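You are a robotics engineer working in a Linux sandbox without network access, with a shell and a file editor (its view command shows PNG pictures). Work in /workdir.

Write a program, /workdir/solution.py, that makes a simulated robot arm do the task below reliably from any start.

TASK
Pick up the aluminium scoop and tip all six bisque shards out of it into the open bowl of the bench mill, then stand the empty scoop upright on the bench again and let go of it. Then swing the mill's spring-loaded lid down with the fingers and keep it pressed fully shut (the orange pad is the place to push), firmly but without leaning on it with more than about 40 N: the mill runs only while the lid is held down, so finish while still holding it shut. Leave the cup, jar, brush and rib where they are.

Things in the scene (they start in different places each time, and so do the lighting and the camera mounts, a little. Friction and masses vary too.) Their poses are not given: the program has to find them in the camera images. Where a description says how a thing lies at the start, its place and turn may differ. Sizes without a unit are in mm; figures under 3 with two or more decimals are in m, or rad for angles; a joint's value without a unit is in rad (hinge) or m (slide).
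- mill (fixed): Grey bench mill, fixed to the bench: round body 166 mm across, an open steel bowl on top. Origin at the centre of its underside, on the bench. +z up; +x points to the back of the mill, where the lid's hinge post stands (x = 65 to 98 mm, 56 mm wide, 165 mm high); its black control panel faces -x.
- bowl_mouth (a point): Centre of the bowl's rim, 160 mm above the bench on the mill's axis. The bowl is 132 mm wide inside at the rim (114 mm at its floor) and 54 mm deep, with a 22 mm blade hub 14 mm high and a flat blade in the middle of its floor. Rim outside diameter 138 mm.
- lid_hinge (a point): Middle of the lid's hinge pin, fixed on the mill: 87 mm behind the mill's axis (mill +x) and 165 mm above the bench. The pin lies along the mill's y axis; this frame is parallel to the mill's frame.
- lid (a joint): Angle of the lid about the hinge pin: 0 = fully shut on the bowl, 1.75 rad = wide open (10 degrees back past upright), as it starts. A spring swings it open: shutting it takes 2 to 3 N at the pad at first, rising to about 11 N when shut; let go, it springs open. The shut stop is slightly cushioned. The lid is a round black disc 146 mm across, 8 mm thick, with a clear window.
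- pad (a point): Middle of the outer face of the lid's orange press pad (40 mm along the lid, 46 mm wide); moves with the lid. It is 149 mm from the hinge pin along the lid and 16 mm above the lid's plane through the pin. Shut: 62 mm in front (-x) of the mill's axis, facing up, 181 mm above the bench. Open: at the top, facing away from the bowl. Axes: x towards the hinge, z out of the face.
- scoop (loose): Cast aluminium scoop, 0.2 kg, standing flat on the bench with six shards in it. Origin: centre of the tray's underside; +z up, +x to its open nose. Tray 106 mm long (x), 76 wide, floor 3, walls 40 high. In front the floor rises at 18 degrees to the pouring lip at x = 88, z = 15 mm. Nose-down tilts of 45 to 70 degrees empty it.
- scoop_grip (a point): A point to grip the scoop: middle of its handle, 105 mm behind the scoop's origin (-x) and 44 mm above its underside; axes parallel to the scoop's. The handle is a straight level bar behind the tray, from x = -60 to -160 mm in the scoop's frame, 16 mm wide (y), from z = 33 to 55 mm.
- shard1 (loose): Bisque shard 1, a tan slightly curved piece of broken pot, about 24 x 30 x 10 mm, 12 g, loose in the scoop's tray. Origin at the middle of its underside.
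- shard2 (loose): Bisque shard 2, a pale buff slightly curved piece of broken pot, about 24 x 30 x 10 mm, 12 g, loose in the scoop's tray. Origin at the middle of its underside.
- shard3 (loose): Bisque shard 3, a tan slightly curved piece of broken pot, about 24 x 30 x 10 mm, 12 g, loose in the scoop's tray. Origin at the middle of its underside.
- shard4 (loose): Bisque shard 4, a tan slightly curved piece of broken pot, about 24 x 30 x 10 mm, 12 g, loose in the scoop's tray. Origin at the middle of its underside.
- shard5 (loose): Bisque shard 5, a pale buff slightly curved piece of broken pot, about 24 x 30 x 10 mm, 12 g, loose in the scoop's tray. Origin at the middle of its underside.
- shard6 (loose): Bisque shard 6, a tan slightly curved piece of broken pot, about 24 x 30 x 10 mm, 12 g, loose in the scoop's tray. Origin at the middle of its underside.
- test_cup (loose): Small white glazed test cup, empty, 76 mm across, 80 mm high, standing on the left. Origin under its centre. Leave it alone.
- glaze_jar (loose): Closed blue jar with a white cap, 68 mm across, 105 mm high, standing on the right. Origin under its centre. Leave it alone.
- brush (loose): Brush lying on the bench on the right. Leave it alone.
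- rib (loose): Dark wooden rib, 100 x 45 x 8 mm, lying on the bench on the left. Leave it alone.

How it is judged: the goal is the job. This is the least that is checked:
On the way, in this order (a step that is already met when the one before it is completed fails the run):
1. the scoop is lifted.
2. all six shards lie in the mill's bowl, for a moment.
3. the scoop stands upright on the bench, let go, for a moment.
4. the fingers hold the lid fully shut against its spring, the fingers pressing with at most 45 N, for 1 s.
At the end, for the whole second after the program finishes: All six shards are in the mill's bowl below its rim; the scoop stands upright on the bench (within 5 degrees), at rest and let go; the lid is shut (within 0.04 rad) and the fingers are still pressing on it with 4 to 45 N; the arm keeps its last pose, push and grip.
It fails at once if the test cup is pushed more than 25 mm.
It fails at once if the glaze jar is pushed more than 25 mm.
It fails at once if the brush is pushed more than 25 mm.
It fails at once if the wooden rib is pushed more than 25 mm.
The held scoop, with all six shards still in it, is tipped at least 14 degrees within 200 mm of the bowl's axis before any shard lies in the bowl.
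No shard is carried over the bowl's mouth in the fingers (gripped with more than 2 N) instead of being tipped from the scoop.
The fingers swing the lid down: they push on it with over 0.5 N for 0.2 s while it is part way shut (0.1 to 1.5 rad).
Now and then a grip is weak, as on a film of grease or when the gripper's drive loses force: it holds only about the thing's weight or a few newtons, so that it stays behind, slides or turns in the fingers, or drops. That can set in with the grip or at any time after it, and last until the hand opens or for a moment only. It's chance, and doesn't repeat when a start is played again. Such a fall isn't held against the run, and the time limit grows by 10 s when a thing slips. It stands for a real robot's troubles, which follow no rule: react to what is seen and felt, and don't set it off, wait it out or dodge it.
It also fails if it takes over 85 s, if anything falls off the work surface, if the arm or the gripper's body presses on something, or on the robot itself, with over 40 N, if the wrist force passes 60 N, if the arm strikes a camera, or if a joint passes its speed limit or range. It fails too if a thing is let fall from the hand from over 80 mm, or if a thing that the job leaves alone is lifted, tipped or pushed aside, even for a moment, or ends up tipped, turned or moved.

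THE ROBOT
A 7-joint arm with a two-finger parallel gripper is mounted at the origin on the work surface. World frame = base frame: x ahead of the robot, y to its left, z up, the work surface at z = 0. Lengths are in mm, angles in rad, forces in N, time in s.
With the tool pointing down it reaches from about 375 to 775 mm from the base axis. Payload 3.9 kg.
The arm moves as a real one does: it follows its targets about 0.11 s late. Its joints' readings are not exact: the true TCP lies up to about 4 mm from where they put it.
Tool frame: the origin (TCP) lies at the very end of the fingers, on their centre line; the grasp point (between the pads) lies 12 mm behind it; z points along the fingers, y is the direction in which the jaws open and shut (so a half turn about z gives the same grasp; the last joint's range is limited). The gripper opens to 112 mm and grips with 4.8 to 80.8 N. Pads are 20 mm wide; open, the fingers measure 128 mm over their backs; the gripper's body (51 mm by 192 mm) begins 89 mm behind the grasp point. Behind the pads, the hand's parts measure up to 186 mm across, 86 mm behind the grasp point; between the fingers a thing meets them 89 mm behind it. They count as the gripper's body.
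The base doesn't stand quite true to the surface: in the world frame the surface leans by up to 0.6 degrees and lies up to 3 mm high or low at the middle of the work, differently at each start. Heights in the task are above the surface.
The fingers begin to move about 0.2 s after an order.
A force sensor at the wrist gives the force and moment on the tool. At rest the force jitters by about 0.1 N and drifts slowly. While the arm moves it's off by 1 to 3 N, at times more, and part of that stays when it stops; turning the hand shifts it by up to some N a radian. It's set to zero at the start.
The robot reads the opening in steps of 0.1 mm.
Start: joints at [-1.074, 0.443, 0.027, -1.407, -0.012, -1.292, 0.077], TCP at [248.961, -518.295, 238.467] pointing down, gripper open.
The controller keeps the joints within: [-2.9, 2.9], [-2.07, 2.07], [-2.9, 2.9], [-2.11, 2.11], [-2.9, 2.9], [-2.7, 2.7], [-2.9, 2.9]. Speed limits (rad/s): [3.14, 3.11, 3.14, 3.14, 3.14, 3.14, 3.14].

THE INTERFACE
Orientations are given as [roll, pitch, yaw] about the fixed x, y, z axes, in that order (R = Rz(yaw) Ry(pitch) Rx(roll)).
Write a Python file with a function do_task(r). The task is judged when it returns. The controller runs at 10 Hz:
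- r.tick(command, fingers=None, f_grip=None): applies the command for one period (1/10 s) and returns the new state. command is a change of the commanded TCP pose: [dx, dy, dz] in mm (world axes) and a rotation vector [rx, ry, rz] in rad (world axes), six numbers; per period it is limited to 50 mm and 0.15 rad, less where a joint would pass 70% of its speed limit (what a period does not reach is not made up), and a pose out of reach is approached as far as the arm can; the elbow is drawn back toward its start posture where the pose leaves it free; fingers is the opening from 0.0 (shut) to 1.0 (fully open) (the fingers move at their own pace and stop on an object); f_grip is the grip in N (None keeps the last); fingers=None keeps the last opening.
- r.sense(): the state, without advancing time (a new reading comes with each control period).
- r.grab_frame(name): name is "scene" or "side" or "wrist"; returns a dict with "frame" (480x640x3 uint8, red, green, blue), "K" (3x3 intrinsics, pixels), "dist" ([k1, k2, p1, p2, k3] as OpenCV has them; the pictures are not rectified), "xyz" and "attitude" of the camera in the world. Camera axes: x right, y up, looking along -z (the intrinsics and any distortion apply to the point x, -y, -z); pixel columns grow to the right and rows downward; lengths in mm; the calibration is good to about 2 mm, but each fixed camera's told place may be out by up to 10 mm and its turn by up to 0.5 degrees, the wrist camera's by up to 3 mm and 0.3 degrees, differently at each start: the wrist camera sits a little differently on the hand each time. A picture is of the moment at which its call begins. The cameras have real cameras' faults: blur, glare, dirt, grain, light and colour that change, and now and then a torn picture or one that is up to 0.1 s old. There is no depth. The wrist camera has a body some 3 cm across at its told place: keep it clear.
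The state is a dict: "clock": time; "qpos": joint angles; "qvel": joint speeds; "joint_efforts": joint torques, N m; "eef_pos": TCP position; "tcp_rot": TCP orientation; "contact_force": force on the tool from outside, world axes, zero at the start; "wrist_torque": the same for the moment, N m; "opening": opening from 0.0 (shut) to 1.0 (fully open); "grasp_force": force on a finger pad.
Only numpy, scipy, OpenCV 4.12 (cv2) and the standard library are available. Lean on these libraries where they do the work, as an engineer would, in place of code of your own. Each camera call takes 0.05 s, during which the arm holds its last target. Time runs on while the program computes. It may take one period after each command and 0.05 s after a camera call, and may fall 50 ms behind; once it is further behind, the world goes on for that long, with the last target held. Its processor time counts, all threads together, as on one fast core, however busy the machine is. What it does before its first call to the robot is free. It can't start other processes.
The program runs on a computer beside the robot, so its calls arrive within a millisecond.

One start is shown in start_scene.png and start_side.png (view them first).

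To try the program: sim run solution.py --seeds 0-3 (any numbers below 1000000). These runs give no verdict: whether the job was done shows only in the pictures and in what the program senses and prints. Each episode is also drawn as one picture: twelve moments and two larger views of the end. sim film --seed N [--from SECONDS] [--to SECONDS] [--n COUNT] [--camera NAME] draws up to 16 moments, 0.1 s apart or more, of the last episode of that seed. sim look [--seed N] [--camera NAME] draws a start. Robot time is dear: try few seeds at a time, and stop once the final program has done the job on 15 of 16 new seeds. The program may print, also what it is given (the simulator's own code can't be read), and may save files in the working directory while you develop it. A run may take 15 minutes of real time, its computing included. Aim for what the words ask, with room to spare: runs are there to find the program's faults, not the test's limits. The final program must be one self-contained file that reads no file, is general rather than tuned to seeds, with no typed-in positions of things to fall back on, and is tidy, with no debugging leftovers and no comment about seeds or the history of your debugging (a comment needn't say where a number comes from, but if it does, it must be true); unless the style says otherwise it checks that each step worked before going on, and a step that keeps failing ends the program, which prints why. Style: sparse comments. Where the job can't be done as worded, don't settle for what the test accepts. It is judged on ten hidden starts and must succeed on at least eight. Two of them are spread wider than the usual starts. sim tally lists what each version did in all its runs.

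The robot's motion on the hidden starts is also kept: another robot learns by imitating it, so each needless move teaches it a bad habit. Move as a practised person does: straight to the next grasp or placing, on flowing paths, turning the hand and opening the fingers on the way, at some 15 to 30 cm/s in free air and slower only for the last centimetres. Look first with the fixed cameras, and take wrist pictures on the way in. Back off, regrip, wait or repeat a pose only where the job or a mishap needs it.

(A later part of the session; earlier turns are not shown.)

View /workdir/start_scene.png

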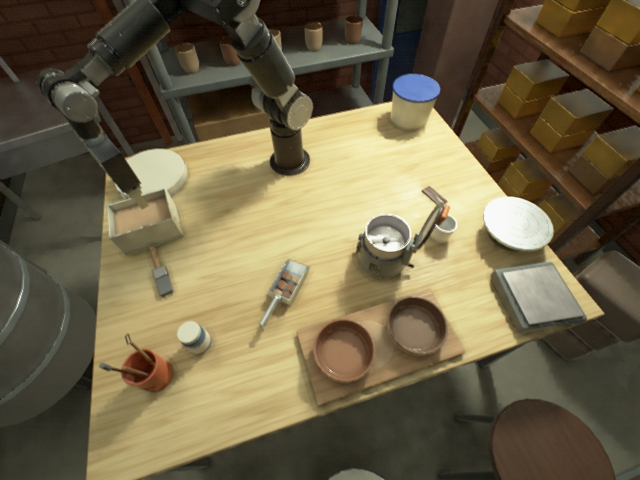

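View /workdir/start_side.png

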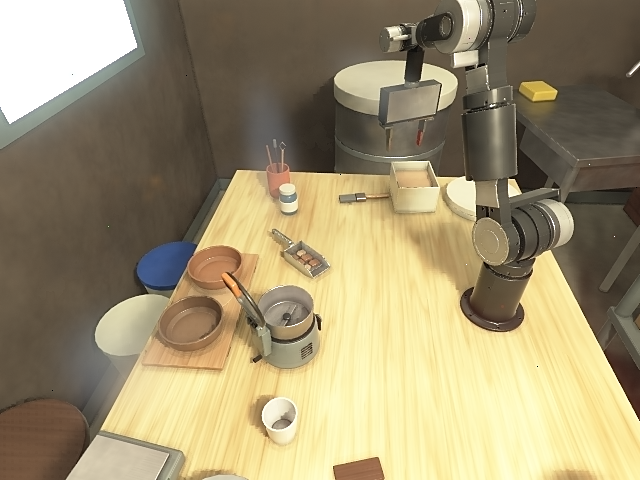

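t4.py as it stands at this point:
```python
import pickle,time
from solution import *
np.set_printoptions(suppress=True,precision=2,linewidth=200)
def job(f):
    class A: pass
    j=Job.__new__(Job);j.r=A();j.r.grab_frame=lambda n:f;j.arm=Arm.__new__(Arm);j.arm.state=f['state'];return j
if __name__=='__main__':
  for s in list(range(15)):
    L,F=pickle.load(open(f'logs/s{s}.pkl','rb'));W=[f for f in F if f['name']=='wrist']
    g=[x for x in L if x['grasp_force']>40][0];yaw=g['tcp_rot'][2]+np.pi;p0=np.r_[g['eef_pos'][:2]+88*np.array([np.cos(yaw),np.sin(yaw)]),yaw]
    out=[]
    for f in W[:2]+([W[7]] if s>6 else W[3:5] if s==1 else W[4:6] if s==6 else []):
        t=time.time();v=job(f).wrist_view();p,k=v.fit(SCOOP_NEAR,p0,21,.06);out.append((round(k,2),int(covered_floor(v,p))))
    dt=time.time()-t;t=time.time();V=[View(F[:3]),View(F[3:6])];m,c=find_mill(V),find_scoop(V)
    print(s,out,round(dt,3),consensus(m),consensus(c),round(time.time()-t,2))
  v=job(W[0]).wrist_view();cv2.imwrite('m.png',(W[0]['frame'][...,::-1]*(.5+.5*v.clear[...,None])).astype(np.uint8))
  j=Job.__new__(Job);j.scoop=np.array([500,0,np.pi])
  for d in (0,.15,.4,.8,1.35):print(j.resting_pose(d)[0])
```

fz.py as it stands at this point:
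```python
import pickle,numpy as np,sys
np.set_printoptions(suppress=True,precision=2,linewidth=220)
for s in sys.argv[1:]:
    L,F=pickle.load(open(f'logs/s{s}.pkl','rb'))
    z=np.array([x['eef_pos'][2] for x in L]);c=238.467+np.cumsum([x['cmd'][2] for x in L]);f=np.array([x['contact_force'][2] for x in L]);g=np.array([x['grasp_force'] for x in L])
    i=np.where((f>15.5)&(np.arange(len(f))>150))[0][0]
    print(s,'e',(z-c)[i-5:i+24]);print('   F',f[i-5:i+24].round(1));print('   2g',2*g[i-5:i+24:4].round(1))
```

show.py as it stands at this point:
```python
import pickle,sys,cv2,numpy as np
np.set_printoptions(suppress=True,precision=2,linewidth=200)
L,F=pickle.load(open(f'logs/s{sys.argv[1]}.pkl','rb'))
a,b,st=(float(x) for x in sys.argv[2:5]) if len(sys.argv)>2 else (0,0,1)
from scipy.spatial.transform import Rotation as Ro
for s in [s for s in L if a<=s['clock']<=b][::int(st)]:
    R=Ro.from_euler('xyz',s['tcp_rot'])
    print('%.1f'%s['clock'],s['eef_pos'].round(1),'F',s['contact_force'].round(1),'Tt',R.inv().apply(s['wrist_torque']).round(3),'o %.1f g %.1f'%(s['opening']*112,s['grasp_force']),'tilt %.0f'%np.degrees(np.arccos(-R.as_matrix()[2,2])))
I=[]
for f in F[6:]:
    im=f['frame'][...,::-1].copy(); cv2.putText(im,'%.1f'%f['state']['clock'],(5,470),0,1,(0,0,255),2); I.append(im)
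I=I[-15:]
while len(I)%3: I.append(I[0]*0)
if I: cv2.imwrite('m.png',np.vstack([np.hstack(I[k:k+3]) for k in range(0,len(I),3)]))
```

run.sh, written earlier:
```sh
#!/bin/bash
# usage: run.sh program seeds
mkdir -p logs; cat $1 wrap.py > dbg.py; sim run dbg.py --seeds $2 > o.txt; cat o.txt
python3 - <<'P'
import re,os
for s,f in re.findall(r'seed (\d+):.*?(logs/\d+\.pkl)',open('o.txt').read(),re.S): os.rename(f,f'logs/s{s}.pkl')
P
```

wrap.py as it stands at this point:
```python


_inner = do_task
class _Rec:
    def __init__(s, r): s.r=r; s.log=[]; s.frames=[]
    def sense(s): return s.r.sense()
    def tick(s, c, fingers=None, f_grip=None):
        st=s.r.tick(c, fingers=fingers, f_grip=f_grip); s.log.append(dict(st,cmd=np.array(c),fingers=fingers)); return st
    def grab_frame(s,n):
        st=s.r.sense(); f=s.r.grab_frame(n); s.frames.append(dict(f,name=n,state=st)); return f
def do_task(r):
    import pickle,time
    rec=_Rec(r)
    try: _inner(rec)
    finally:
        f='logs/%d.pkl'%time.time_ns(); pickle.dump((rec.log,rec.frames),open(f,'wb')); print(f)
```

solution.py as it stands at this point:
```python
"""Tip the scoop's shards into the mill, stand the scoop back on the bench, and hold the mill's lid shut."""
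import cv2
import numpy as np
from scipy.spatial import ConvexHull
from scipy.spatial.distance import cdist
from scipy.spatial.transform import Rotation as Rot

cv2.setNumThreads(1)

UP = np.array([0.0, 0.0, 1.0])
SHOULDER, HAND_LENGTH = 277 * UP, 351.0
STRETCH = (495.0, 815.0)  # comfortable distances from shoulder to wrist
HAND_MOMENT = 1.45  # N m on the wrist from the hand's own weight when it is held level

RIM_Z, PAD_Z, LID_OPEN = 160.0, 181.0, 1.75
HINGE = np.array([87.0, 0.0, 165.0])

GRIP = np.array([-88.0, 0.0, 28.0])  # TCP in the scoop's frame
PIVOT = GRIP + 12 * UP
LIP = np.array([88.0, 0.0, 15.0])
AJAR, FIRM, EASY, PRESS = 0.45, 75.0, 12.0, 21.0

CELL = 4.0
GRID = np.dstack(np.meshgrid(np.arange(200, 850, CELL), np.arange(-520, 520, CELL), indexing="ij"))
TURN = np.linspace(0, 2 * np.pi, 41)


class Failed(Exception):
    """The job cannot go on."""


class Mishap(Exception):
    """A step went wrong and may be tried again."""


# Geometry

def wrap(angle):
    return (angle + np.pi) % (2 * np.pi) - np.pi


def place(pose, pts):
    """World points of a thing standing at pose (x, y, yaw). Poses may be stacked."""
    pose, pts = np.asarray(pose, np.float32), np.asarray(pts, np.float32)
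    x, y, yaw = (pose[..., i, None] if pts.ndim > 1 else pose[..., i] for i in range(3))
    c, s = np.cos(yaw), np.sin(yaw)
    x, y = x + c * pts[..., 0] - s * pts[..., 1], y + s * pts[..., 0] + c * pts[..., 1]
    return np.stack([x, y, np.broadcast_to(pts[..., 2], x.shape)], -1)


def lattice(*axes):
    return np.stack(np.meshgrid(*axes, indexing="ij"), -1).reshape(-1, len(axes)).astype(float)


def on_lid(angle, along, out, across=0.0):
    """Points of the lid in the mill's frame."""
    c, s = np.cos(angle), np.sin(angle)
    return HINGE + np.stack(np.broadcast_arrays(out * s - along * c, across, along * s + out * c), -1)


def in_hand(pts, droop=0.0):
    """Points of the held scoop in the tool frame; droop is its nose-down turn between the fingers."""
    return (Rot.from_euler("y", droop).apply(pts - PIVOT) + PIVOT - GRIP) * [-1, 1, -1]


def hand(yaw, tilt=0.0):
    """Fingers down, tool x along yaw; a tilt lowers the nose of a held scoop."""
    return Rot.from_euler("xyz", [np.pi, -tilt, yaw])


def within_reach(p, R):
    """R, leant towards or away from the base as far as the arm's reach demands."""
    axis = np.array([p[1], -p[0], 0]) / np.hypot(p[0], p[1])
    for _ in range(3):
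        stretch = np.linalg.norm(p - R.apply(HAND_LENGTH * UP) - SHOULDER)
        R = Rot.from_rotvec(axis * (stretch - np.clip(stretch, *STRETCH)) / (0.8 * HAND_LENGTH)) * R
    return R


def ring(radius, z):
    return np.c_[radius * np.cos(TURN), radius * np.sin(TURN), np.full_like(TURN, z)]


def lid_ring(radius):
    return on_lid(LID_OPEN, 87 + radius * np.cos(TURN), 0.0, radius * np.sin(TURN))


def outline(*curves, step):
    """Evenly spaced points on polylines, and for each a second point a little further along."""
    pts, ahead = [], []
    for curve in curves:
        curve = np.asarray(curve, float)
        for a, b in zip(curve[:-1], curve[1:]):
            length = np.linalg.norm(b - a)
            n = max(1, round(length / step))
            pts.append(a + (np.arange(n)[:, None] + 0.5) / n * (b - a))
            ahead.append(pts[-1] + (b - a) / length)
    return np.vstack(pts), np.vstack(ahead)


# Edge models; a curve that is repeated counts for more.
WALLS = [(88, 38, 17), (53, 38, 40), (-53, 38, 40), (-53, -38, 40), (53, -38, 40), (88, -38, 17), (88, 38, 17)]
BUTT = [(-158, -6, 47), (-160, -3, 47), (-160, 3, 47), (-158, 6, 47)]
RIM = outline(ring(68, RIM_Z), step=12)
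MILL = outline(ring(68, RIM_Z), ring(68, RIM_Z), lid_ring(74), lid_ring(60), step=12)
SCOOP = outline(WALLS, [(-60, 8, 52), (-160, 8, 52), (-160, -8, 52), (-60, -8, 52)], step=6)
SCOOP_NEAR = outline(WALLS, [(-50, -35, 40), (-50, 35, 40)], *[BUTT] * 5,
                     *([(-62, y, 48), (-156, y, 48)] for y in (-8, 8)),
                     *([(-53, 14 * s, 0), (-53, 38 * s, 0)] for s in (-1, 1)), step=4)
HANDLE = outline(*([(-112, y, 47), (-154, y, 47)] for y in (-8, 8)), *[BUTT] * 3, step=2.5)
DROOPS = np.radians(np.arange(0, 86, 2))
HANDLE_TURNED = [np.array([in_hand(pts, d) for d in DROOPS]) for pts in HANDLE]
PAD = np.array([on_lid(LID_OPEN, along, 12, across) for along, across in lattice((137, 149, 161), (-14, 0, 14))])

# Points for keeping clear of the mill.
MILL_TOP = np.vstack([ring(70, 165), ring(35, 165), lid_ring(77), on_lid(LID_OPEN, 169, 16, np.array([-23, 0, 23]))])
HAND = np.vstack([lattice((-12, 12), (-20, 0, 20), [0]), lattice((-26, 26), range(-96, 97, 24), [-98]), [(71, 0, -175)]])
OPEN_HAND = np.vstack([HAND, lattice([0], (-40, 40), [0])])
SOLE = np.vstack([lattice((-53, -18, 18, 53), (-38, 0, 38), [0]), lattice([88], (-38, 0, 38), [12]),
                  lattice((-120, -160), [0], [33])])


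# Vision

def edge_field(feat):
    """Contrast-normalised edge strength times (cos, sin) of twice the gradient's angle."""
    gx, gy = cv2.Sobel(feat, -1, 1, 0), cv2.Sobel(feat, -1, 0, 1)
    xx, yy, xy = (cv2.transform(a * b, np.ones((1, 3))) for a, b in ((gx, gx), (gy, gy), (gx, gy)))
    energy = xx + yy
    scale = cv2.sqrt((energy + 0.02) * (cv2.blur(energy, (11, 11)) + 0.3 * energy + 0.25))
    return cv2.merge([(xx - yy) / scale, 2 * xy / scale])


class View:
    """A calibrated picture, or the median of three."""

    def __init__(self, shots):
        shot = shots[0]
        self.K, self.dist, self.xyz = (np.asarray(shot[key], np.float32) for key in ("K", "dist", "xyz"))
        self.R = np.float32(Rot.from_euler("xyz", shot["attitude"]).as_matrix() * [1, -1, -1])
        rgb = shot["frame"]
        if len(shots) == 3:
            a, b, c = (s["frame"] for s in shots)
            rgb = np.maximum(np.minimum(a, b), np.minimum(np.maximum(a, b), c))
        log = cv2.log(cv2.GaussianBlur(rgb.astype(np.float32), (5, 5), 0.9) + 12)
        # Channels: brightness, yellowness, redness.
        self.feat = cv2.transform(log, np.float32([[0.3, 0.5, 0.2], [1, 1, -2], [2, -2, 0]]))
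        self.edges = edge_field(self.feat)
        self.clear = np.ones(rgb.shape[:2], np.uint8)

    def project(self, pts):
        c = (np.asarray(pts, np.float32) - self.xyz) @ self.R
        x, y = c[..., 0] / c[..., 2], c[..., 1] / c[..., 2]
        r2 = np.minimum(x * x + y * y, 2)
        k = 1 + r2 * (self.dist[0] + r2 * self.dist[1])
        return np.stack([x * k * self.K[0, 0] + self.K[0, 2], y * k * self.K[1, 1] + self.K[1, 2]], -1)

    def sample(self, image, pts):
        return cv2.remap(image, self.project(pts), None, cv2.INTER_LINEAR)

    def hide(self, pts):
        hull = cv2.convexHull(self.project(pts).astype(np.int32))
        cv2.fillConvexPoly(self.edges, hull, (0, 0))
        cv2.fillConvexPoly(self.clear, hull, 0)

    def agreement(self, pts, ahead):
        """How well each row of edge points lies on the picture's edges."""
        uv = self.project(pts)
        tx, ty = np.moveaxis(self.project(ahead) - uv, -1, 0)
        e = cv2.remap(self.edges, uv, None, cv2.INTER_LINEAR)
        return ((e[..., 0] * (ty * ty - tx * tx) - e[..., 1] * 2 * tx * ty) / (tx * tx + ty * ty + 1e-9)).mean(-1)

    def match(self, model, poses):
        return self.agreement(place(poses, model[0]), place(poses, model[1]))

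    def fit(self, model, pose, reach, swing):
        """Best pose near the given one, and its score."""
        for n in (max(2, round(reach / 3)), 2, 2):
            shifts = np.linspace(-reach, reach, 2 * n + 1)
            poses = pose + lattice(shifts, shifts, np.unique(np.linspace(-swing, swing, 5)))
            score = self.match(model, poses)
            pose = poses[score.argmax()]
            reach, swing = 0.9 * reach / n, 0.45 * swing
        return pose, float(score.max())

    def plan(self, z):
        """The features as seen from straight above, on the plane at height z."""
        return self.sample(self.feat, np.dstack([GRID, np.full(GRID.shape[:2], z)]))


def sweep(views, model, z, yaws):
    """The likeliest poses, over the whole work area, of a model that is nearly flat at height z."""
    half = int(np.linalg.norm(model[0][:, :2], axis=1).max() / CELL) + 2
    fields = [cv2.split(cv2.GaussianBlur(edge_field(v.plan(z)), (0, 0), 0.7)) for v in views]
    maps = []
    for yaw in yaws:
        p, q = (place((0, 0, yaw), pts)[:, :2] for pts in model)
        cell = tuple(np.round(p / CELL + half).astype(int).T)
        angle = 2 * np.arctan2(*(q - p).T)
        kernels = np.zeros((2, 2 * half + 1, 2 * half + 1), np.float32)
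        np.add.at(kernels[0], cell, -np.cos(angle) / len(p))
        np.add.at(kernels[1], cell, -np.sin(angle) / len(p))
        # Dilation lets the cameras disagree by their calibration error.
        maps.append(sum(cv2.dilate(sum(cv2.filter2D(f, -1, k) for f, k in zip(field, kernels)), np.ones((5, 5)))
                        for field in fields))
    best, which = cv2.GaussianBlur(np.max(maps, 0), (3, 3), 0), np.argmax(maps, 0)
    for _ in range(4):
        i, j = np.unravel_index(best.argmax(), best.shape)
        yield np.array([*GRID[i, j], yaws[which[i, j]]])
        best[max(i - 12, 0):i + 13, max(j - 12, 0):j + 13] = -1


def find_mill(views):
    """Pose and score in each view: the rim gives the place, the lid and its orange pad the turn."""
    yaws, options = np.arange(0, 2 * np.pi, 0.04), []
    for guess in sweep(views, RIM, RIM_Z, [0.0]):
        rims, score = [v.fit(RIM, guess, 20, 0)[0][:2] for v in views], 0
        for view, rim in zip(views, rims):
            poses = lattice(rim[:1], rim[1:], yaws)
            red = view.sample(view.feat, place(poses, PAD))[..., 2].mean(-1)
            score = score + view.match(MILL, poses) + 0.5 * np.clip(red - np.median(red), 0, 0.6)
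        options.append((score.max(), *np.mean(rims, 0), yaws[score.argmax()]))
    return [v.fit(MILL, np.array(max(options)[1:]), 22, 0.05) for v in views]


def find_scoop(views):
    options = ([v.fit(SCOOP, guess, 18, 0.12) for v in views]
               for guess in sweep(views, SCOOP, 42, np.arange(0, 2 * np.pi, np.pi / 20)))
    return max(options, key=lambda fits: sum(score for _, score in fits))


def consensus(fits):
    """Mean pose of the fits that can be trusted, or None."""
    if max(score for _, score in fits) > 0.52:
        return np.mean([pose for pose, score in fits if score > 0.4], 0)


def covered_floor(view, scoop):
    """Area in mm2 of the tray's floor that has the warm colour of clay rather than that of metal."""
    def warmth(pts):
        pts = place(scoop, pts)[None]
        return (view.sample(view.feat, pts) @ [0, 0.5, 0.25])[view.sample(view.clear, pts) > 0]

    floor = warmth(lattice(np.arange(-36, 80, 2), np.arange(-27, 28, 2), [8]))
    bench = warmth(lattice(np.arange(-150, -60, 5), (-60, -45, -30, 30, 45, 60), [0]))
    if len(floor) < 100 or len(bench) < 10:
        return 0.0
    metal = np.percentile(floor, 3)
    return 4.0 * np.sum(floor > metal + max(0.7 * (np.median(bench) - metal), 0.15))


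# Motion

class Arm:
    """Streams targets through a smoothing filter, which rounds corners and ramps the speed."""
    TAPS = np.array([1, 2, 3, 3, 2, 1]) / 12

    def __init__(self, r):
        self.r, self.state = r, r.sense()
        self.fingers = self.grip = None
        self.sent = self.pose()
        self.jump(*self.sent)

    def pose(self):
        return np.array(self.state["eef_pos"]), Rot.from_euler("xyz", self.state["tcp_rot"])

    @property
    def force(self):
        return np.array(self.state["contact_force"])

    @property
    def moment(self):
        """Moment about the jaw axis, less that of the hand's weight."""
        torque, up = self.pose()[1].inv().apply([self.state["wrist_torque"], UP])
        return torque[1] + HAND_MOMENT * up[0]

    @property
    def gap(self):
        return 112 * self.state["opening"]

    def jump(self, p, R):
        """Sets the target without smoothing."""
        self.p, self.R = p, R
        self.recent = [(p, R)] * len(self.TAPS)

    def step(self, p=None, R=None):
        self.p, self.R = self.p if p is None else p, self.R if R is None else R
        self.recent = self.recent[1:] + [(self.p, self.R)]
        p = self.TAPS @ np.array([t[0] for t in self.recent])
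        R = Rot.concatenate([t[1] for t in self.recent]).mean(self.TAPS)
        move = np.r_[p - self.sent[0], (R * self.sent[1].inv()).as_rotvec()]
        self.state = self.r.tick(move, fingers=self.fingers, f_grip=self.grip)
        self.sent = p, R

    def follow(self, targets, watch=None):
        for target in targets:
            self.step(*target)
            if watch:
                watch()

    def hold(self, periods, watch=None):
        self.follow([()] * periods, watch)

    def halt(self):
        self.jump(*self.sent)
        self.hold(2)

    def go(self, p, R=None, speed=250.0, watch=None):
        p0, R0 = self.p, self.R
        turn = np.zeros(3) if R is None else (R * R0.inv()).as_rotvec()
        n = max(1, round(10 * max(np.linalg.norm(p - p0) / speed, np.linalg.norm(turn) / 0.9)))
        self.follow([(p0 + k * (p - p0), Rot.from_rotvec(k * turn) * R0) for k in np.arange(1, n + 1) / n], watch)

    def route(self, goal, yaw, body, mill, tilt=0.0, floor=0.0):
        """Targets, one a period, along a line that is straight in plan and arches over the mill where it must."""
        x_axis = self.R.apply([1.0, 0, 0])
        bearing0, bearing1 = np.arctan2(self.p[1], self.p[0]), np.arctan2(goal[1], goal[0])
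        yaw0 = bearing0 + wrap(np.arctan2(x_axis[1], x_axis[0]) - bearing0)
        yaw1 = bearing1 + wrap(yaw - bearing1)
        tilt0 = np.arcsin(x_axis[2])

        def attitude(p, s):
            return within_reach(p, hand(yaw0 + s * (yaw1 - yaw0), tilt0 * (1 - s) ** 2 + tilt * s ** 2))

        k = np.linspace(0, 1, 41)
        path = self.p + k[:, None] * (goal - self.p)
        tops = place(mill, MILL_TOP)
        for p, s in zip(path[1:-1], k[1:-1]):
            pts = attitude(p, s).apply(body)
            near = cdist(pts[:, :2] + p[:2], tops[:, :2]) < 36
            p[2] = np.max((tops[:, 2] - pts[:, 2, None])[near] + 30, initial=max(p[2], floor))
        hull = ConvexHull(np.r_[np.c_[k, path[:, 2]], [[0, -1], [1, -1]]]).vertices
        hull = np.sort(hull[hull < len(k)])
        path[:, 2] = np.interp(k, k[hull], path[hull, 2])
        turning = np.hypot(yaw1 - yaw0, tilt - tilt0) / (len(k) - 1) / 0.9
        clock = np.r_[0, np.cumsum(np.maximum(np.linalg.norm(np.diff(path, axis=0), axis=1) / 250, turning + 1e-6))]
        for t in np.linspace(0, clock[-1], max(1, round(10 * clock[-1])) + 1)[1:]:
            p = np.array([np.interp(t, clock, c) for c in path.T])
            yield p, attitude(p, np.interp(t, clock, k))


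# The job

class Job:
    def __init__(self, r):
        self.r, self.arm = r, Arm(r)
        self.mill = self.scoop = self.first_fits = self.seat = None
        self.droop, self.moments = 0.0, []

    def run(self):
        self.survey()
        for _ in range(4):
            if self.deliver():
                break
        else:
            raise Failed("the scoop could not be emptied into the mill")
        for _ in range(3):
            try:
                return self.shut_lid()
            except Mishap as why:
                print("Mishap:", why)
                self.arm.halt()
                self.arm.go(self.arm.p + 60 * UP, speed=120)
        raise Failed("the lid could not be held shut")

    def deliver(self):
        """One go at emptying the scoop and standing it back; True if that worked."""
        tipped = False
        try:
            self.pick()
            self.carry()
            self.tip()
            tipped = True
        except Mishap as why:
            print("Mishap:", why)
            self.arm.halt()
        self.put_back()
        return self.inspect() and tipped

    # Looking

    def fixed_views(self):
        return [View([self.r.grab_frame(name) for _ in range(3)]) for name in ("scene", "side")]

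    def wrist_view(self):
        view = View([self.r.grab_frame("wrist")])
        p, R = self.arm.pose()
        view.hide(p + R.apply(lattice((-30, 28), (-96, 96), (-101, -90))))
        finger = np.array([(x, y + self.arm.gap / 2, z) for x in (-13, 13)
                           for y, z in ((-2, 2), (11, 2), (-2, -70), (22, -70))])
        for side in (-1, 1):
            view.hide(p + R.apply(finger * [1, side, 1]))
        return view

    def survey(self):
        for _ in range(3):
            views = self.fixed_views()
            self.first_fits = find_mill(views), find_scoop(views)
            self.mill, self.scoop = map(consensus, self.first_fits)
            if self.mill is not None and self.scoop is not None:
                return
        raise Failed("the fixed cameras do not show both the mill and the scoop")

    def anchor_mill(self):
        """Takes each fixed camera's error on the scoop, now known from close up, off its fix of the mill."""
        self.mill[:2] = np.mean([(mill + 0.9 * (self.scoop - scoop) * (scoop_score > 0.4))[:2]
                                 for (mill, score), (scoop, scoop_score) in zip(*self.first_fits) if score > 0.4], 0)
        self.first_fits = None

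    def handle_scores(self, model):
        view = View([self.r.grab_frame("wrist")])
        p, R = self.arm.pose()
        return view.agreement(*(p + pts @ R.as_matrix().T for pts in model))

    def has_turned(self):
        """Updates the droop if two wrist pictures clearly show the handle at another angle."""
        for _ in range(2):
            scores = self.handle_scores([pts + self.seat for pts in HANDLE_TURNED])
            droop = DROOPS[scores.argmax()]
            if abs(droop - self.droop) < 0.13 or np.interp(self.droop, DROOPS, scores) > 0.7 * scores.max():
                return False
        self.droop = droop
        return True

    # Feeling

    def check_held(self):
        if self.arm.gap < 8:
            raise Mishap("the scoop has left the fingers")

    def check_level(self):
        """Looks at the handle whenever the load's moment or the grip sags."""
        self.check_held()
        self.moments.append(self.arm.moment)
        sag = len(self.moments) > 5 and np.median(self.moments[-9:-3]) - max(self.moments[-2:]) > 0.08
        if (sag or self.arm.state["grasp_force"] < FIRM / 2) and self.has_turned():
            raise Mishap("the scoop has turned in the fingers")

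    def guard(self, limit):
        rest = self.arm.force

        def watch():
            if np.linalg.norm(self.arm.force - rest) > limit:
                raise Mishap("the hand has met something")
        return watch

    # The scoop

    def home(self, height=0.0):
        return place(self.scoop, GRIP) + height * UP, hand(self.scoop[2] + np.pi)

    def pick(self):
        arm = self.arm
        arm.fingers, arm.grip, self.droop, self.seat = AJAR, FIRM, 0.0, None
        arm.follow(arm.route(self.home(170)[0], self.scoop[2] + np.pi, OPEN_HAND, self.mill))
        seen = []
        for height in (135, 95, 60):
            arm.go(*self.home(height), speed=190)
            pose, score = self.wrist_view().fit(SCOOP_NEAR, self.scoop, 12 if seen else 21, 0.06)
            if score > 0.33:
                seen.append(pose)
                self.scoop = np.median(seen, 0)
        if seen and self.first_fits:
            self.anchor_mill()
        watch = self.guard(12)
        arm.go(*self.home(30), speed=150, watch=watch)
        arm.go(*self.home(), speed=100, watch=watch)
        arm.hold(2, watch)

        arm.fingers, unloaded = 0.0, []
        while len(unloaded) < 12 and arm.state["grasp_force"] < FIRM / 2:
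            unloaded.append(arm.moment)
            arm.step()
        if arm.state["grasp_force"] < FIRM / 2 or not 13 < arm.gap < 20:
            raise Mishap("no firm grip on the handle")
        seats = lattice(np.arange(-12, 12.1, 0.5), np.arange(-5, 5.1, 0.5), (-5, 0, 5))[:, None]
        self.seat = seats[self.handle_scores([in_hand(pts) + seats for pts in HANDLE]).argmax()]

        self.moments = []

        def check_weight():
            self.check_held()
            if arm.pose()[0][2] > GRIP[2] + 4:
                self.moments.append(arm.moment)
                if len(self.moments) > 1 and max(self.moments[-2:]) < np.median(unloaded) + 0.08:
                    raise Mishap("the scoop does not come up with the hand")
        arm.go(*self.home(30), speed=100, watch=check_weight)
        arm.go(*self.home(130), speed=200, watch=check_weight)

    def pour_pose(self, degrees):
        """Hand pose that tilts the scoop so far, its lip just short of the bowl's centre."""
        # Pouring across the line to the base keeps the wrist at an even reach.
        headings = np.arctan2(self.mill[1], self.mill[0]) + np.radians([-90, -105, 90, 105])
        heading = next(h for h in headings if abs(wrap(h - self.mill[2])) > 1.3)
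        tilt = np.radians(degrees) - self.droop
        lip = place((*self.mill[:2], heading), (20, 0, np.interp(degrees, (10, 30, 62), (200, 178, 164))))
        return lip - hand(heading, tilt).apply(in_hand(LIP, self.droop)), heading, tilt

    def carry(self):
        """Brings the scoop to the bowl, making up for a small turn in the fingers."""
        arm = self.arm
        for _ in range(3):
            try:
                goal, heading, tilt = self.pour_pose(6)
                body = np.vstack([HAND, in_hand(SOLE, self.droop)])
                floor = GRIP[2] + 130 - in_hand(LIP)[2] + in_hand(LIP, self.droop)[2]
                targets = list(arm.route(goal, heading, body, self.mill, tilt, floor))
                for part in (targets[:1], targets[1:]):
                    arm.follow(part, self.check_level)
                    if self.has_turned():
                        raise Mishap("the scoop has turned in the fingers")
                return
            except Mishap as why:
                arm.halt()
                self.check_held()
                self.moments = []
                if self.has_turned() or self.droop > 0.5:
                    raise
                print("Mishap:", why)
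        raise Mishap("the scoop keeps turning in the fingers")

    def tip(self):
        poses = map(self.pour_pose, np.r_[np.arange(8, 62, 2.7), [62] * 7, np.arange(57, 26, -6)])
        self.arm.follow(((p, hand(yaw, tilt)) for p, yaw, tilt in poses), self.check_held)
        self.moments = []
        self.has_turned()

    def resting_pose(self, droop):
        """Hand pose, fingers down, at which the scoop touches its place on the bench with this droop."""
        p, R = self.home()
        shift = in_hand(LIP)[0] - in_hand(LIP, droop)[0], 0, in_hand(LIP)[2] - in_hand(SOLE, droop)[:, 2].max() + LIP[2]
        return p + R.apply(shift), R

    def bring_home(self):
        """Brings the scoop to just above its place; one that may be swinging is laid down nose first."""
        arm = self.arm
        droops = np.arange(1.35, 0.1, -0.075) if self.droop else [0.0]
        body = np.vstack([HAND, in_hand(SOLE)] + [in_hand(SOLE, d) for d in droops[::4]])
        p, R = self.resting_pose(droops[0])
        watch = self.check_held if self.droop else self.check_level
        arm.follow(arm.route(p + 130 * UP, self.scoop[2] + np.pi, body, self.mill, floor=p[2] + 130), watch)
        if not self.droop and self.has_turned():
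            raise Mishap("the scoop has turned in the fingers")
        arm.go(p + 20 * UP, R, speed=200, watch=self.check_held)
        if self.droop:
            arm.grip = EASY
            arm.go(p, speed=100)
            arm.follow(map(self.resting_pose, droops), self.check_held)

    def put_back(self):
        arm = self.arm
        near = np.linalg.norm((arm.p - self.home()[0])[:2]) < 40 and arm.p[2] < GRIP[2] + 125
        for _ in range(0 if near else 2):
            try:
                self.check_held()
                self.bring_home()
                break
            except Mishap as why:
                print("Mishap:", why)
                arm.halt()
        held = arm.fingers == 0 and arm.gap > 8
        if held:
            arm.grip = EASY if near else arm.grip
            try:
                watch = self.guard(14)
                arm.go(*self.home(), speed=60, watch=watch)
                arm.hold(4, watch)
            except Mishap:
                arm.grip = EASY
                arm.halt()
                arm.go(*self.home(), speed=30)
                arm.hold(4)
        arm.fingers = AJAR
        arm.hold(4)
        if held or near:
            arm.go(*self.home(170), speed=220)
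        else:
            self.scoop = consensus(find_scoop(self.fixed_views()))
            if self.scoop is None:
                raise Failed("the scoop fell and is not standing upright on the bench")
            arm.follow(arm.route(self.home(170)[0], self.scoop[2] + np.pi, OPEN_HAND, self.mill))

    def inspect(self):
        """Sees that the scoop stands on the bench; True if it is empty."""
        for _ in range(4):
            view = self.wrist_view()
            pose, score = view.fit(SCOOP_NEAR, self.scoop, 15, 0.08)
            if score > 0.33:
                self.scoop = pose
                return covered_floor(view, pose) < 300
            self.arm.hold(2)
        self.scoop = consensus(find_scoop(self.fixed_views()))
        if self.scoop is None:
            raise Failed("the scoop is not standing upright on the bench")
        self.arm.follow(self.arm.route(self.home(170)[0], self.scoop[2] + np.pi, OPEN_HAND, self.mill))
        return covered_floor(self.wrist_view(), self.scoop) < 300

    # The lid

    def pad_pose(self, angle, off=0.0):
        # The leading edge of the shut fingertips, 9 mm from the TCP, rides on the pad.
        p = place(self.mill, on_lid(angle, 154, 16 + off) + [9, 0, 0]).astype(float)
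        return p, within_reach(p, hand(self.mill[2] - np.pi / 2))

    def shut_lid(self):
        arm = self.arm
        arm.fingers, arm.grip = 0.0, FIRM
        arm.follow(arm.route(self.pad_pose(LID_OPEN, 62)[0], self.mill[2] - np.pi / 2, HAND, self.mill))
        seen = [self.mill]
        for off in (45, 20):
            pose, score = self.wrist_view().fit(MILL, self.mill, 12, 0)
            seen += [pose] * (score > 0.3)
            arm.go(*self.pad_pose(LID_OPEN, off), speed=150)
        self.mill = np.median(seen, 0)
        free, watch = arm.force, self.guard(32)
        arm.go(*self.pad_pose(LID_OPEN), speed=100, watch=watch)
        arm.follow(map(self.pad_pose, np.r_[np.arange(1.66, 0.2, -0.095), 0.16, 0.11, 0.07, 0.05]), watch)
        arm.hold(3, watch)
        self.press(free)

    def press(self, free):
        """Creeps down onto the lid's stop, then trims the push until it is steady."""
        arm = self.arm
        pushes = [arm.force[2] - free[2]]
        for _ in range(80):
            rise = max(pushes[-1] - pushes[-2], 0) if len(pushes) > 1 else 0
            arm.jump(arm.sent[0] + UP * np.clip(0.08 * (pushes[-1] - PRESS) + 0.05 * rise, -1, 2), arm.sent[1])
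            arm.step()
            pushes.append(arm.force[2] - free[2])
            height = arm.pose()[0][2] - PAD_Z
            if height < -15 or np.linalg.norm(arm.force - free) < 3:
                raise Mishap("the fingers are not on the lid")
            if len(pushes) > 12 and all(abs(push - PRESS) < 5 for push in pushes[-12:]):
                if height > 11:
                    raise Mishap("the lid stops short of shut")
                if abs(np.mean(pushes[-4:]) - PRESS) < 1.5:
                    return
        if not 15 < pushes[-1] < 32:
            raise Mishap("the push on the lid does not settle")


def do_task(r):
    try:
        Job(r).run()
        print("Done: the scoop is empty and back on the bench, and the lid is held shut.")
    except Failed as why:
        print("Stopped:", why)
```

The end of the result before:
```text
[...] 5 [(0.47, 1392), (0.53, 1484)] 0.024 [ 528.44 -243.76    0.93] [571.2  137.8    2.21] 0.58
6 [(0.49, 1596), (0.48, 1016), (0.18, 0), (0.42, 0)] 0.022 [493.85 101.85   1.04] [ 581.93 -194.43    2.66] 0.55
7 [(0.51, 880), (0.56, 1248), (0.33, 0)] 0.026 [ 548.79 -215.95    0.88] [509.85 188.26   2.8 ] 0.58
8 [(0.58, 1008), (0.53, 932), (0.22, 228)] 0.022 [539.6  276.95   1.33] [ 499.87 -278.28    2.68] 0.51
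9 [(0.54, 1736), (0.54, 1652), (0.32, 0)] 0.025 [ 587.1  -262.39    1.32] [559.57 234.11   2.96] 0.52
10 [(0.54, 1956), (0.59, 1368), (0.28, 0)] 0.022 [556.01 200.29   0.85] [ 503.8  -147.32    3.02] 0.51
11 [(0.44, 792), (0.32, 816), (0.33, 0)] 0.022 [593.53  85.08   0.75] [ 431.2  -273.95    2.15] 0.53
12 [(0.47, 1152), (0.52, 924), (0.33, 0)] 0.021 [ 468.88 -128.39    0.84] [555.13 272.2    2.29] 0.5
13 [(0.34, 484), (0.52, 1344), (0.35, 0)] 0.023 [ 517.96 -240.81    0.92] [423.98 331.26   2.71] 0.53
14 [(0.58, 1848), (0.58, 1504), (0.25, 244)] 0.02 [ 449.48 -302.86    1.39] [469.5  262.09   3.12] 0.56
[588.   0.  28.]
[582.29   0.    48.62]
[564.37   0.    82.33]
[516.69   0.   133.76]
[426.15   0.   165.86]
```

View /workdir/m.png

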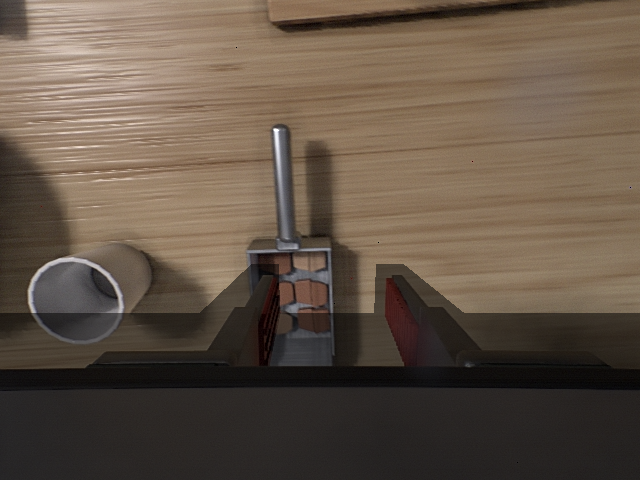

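```bash
cd /workdir; python3 - <<'E'
s=open('solution.py').read()
s=s.replace('''        view.hide(p + R.apply(lattice((-30, 28), (-96, 96), (-101, -90))))
''','''        view.hide(p + R.apply(lattice((-26, 19.5), (-96, 96), [-101])))
''').replace("for x in (-13, 13)\n","for x in (-11, 11)\n")
s=s.replace('''        self.put_back()
        return self.inspect() and tipped''','''        self.put_back()
        if tipped:
            # The whole tray comes into view as the hand sets off for the lid.
            self.arm.follow(self.route_to_lid()[:3])
        return self.inspect() and tipped''')
s=s.replace('''    def shut_lid(self):''','''    def route_to_lid(self):
        return list(self.arm.route(self.pad_pose(LID_OPEN, 62)[0], self.mill[2] - np.pi / 2, HAND, self.mill))

    def shut_lid(self):''').replace("        arm.follow(arm.route(self.pad_pose(LID_OPEN, 62)[0], self.mill[2] - np.pi / 2, HAND, self.mill))\n","        arm.follow(self.route_to_lid())\n")
open('solution.py','w').write(s)
E
python3 t4.py | cut -c1-70
python3 - <<'E'
s=open('wrap.py').read()
s=s.replace("class _Rec:","""WEAK=None
_cf=covered_floor
def covered_floor(v,p):
    a=_cf(v,p);print('floor',a);return a
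class _Rec:""").replace("        st=s.r.tick(","""        if WEAK:
            st=s.r.sense()
            if not hasattr(s,'t0') and st['grasp_force']>40: s.t0=st['clock'];s.done=False
            if hasattr(s,'t0') and not s.done:
                if fingers: s.done=True
                elif WEAK[0]<=st['clock']-s.t0<WEAK[0]+WEAK[1]: f_grip=4.8
        st=s.r.tick(""")
open('wrap.py','w').write(s)
E
sed -i 's/cat $1 wrap.py > dbg.py;/cat $1 wrap.py | sed "s\/^WEAK=None\/WEAK=${3:-None}\/" > dbg.py;/' run.sh; ./run.sh solution.py 14,12 ; python3 fz.py 14 12; python3 show.py 14
```

View /workdir/m.png

```text
0 [(0.7, 2856), (0.68, 3224)] 0.026 [448.86 298.11   0.79] [ 548.67 -2
1 [(0.61, 2940), (0.68, 2892), (0.71, 0), (0.9, 0)] 0.022 [ 544.58 -13
2 [(0.63, 2588), (0.59, 2828)] 0.025 [510.29 300.17   0.85] [ 518.   -
3 [(0.46, 2088), (0.59, 3056)] 0.025 [ 581.75 -294.33    1.18] [512.87
4 [(0.53, 2320), (0.57, 3740)] 0.03 [512.9  298.57   0.77] [ 474.68 -1
5 [(0.51, 3528), (0.58, 3732)] 0.025 [ 528.44 -243.76    0.93] [571.2 
6 [(0.56, 2772), (0.58, 3300), (0.34, 32), (0.53, 0)] 0.026 [493.85 10
7 [(0.59, 1900), (0.65, 2884), (0.4, 224)] 0.025 [ 548.79 -215.95    0
8 [(0.64, 2008), (0.59, 3280), (0.36, 0)] 0.028 [539.6  276.95   1.33]
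9 [(0.58, 2904), (0.65, 3076), (0.4, 0)] 0.029 [ 587.1  -262.39    1.3
10 [(0.6, 3364), (0.7, 3604), (0.4, 172)] 0.024 [556.01 200.29   0.85]
11 [(0.51, 2444), (0.36, 3332), (0.37, 112)] 0.026 [593.53  85.08   0.
12 [(0.53, 3280), (0.62, 3176), (0.4, 232)] 0.024 [ 468.88 -128.39    
13 [(0.41, 2052), (0.6, 3600), (0.41, 124)] 0.029 [ 517.96 -240.81    
14 [(0.66, 2664), (0.68, 3256), (0.45, 0)] 0.022 [ 449.48 -302.86    1
[588.   0.  28.]
[582.29   0.    48.62]
[564.37   0.    82.33]
[516.69   0.   133.76]
[426.15   0.   165.86]
seed 14: ran (29.78 s, 0.43 s of it while the program computed)
  peaks (forces smoothed over 0.04 s; joint_speed as a share of its limit): {'wrist_N': 39.18, 'joint_speed': 0.25}
  printed:
    floor 40.0
    Done: the scoop is empty and back on the bench, and the lid is held shut.
    logs/1799222996894997463.pkl
seed 12: ran (28.14 s, 0.49 s of it while the program computed)
  peaks (forces smoothed over 0.04 s; joint_speed as a share of its limit): {'wrist_N': 29.03, 'joint_speed': 0.29}
  printed:
    floor 164.0
    Done: the scoop is empty and back on the bench, and the lid is held shut.
    logs/1799222990128580046.pkl
seed 12 drawn, picture: /workdir/pics/film_35_12.png
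seed 14 drawn, picture: /workdir/pics/film_35_14.png
2 run
14 e [ 3.98  3.96  4.    4.01  4.05  4.4   3.74  2.74  1.44  0.15 -1.21 -2.31 -2.68 -2.67 -2.63 -2.85 -2.52 -2.19 -2.03 -1.82 -1.67 -1.51 -1.38 -1.21 -1.1  -0.96 -0.93]
   F [ 9.4  9.4  9.8  9.8 13.1 22.6 28.7 33.7 35.6 37.3 35.3 26.1 20.3 20.3 22.6 16.9 16.7 17.5 18.3 18.4 18.5 18.9 18.9 18.9 19.1 20.  20.4]
   2g [ 9.6 14.2 35.6 20.2 16.6 18.6 19.2]
12 e [6.21 6.19 6.2  6.2  6.19 6.35 6.14 6.08 6.01 5.8  5.59 5.23 4.87 4.39 3.82 3.36 2.88 2.39 1.93 1.51 1.26 1.26 1.35 1.39 1.35 1.29 1.25 1.17 1.1 ]
   F [ 9.8  9.8  9.9 10.1 10.1 18.4 20.9 22.  23.1 24.  25.  25.9 26.8 27.8 27.8 27.6 27.6 27.5 27.3 25.2 21.7 20.5 20.9 21.6 22.  22.1 22.3 22.6 22.8]
   2g [ 9.8 10.2 22.8 26.8 27.4 21.6 21.8 22.6]
```

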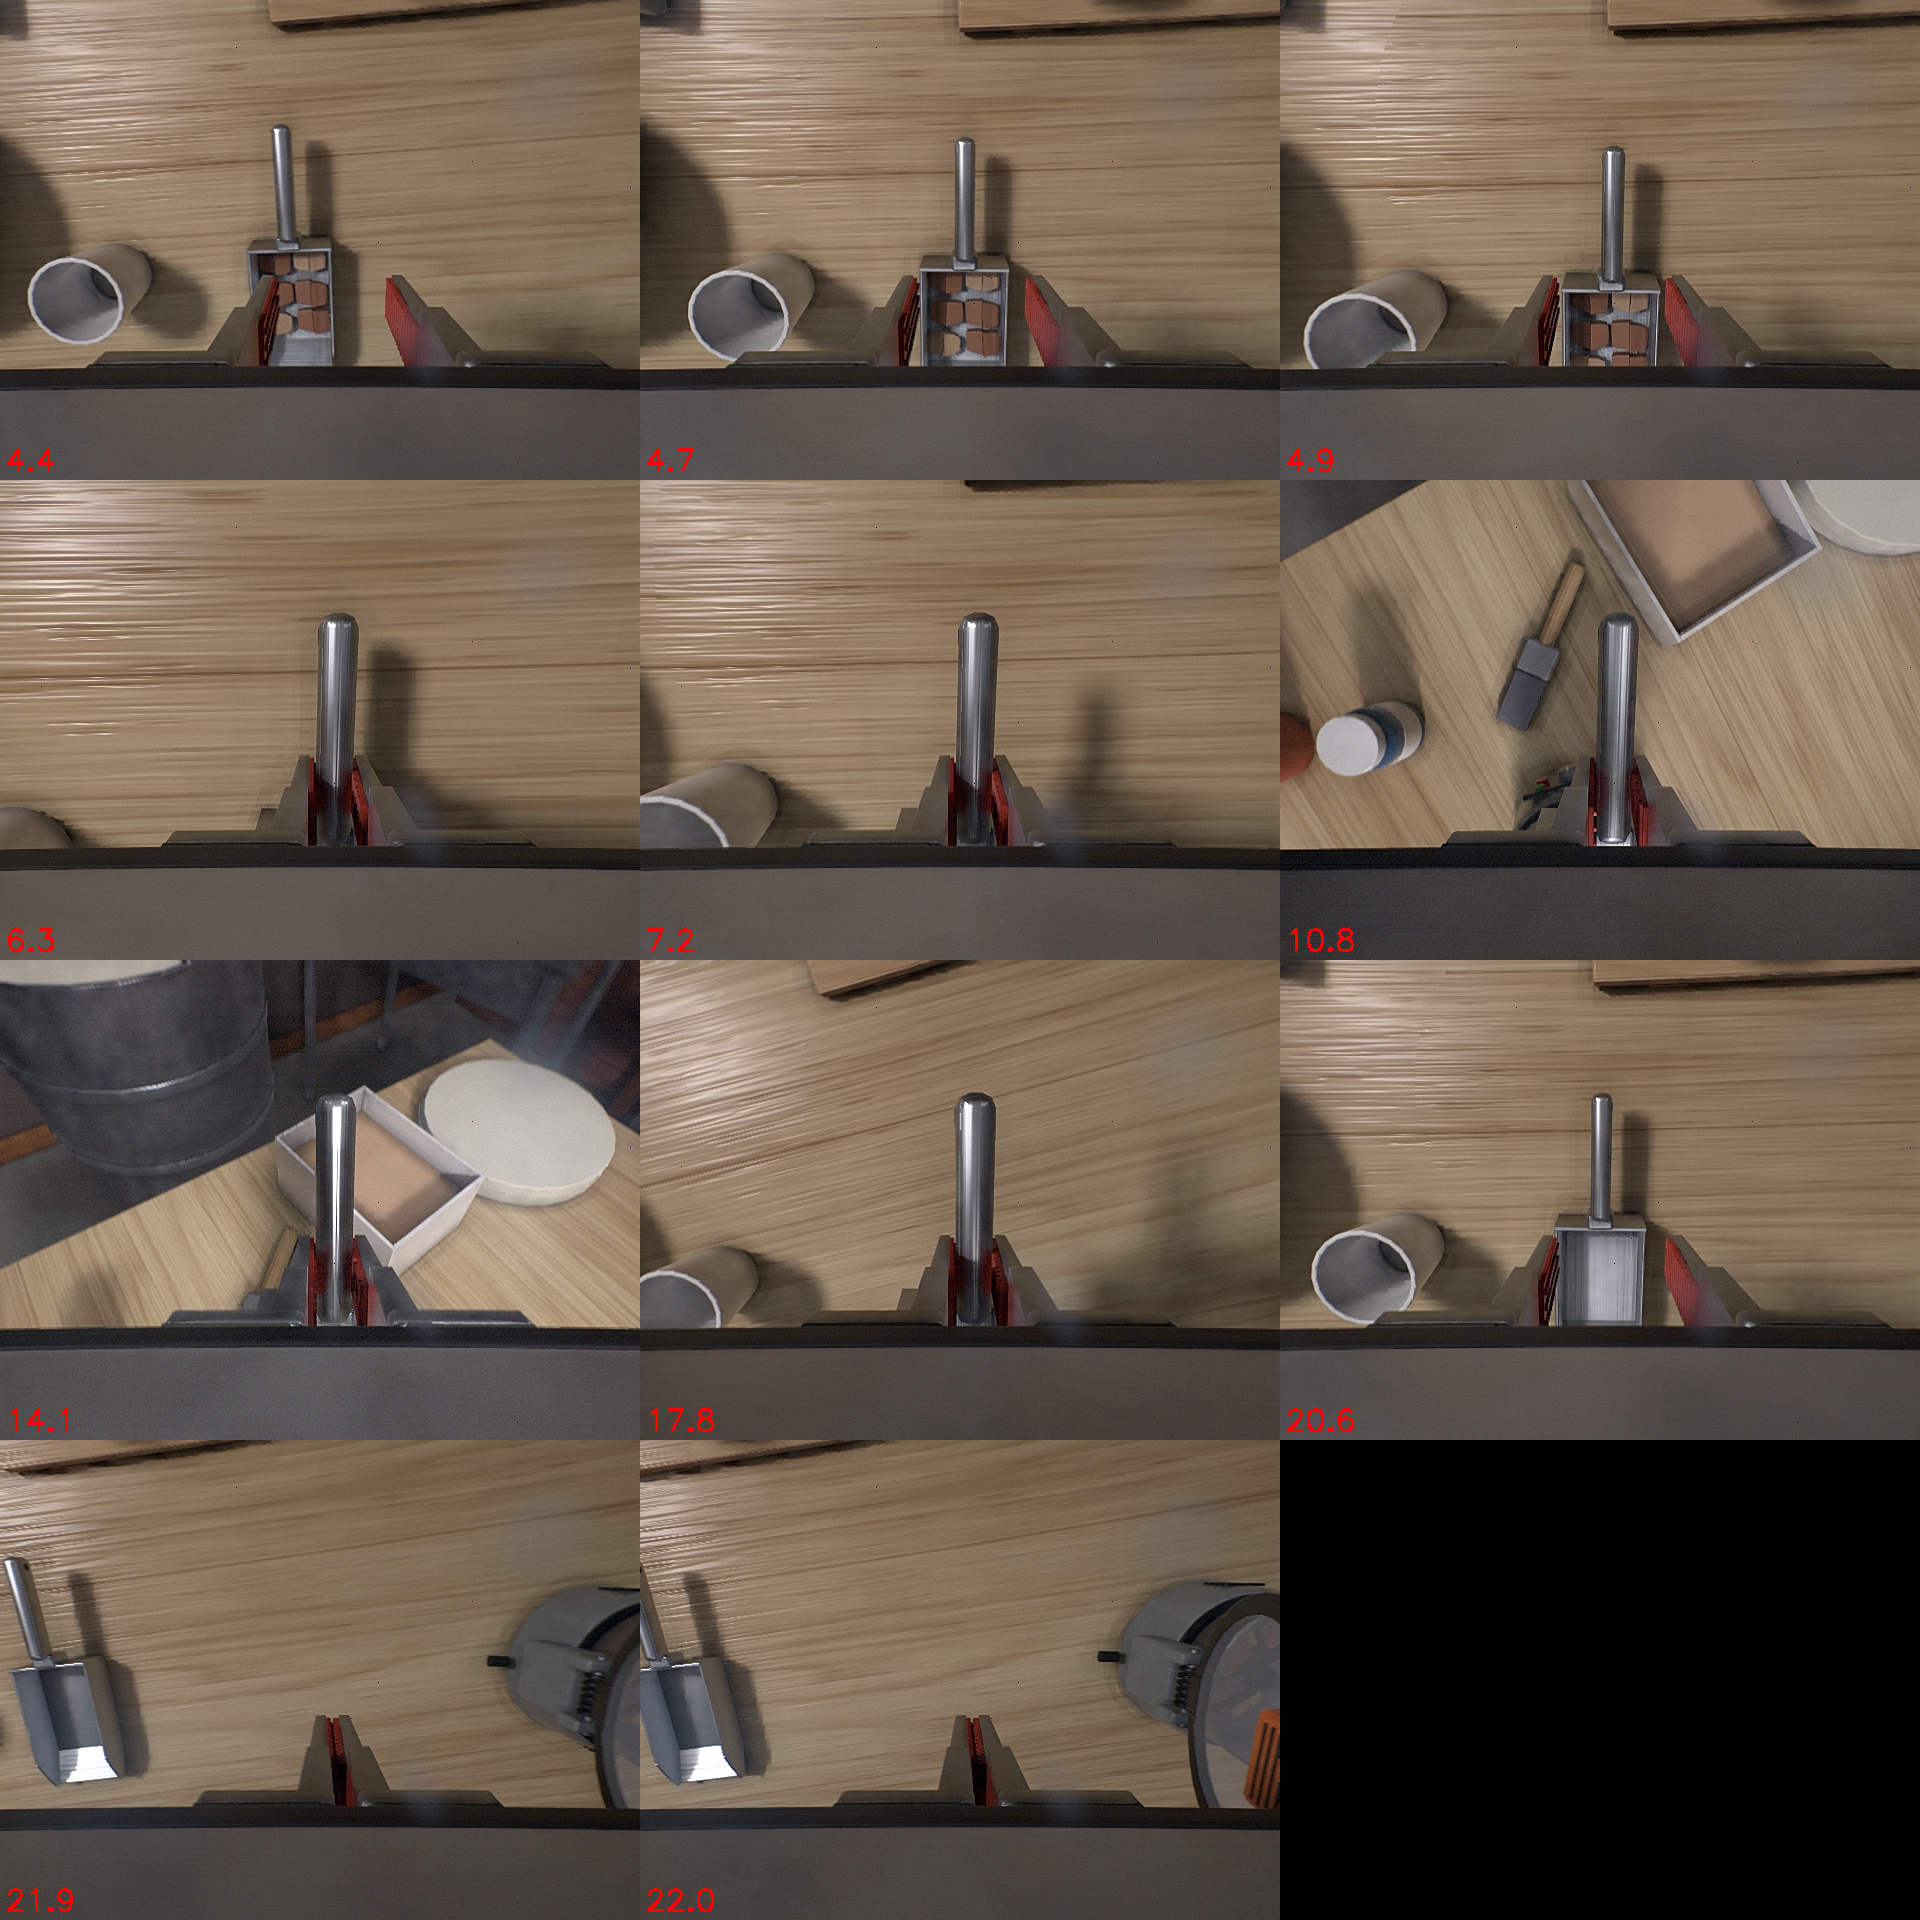

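```bash
cd /workdir; python3 - <<'E'
s=open('solution.py').read()
s=s.replace("0.08 * (pushes[-1] - PRESS) + 0.05 * rise, -1, 2)","0.08 * (pushes[-1] - PRESS) + 0.12 * rise, -0.8, 2.5)").replace("12.0, 21.0","12.0, 20.0")
a=s.index("        seen = [self.mill]");b=s.index("        arm.follow(map(self.pad_pose")
s=s[:a]+'''        seen, forces, watch = [self.mill], [], self.guard(32)
        for off, speed in ((20, 150), (0, 100)):
            arm.go(*self.pad_pose(LID_OPEN, off), speed=speed, watch=lambda: forces.append(arm.force))
            pose, score = self.wrist_view().fit(MILL, self.mill, 12, 0)
            if score > 0.3:
                seen.append(pose)
        self.mill = np.median(seen, 0)
'''+s[b:].replace("self.press(free)","self.press(np.median(forces, 0))")
a=s.index("def covered_floor");b=s.index("# Motion")
s=s[:a]+'''def covered_floor(view, scoop):
    """Area in mm2 of the tray's floor that has the warm colour of clay rather than that of metal."""
    def warmth(xs, ys, z):
        pts = place(scoop, lattice(xs, ys, [z])).reshape(len(xs), len(ys), 3)
        return view.sample(view.feat, pts) @ [0, 0.5, 0.25], view.sample(view.clear, pts) > 0

    floor, floor_seen = warmth(range(-36, 80, 2), range(-30, 31, 2), 8)
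    bench, bench_seen = warmth(range(-150, -60, 5), (-60, -45, -30, 30, 45, 60), 0)
    if not floor_seen.any() or not bench_seen.any():
        raise Failed("the scoop's tray cannot be seen")
    metal = np.percentile(floor[floor_seen], 3)
    clay = floor_seen & (floor > metal + max(0.65 * (np.median(bench[bench_seen]) - metal), 0.15))
    return 4 * int(cv2.morphologyEx(clay.astype(np.uint8), cv2.MORPH_OPEN, np.ones((6, 6)), borderValue=0).sum())


'''+s[b:]
s=s.replace("< 300","< 200")
open('solution.py','w').write(s)
E
python3 t4.py | cut -c1-70 | head -15
./run.sh solution.py 11 "(0.2,99)"; ./run.sh solution.py 4 "(1.8,99)"; ./run.sh solution.py 5 "(2.5,0.1)"; ./run.sh solution.py 8 "(6.0,99)"
```

```text
0 [(0.7, 2848), (0.68, 3340)] 0.027 [448.86 298.11   0.79] [ 548.67 -2
1 [(0.61, 3204), (0.68, 3220), (0.71, 0), (0.9, 0)] 0.025 [ 544.58 -13
2 [(0.63, 2604), (0.59, 2940)] 0.025 [510.29 300.17   0.85] [ 518.   -
3 [(0.46, 2064), (0.59, 3056)] 0.024 [ 581.75 -294.33    1.18] [512.87
4 [(0.53, 2292), (0.57, 3960)] 0.029 [512.9  298.57   0.77] [ 474.68 -
5 [(0.51, 3388), (0.58, 3872)] 0.024 [ 528.44 -243.76    0.93] [571.2 
6 [(0.56, 2688), (0.58, 3412), (0.34, 0), (0.53, 0)] 0.026 [493.85 101
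7 [(0.59, 1468), (0.65, 2996), (0.4, 0)] 0.028 [ 548.79 -215.95    0.8
8 [(0.64, 1532), (0.59, 3200), (0.36, 0)] 0.03 [539.6  276.95   1.33] 
9 [(0.58, 2752), (0.65, 3264), (0.4, 0)] 0.026 [ 587.1  -262.39    1.3
10 [(0.6, 3184), (0.7, 3500), (0.4, 0)] 0.024 [556.01 200.29   0.85] [
11 [(0.51, 2076), (0.36, 3256), (0.37, 0)] 0.029 [593.53  85.08   0.75
12 [(0.53, 3036), (0.62, 3336), (0.12, 488)] 0.02 [ 468.88 -128.39    
13 [(0.41, 1788), (0.6, 3596), (0.41, 0)] 0.024 [ 517.96 -240.81    0.
14 [(0.55, 2768), (0.67, 3392), (0.12, 1944)] 0.026 [ 449.48 -302.86  
seed 11: ran (29.97 s, 0.37 s of it while the program computed)
  peaks (forces smoothed over 0.04 s; joint_speed as a share of its limit): {'wrist_N': 26.68, 'joint_speed': 0.36}
  printed:
    Mishap: the scoop does not come up with the hand
    floor 2232
    floor 0
    Done: the scoop is empty and back on the bench, and the lid is held shut.
    logs/1799223076525109397.pkl
seed 11 drawn, picture: /workdir/pics/film_36_11.png
1 run
seed 4: ran (51.82 s, 0.47 s of it while the program computed)
  peaks (forces smoothed over 0.04 s; joint_speed as a share of its limit): {'wrist_N': 30.22, 'joint_speed': 0.26}
  printed:
    Mishap: the scoop has turned in the fingers
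    floor 840
    floor 992
    floor 1004
    floor 992
    Stopped: the scoop could not be emptied into the mill
    logs/1799223157713559807.pkl
seed 4 drawn, picture: /workdir/pics/film_37_4.png
1 run
seed 5: ran (62.98 s, 0.47 s of it while the program computed)
  peaks (forces smoothed over 0.04 s; joint_speed as a share of its limit): {'wrist_N': 10.61, 'joint_speed': 0.25}
  printed:
    Mishap: the scoop has turned in the fingers
    floor 768
    floor 780
    floor 860
    floor 860
    Stopped: the scoop could not be emptied into the mill
    logs/1799223240308603894.pkl
seed 5 drawn, picture: /workdir/pics/film_38_5.png
1 run
seed 8: ran (28.89 s, 0.39 s of it while the program computed)
  peaks (forces smoothed over 0.04 s; joint_speed as a share of its limit): {'wrist_N': 25.46, 'joint_speed': 0.34}
  printed:
    Mishap: the scoop has turned in the fingers
    floor 0
    Done: the scoop is empty and back on the bench, and the lid is held shut.
    logs/1799223287829235562.pkl
seed 8 drawn, picture: /workdir/pics/film_39_8.png
1 run
```

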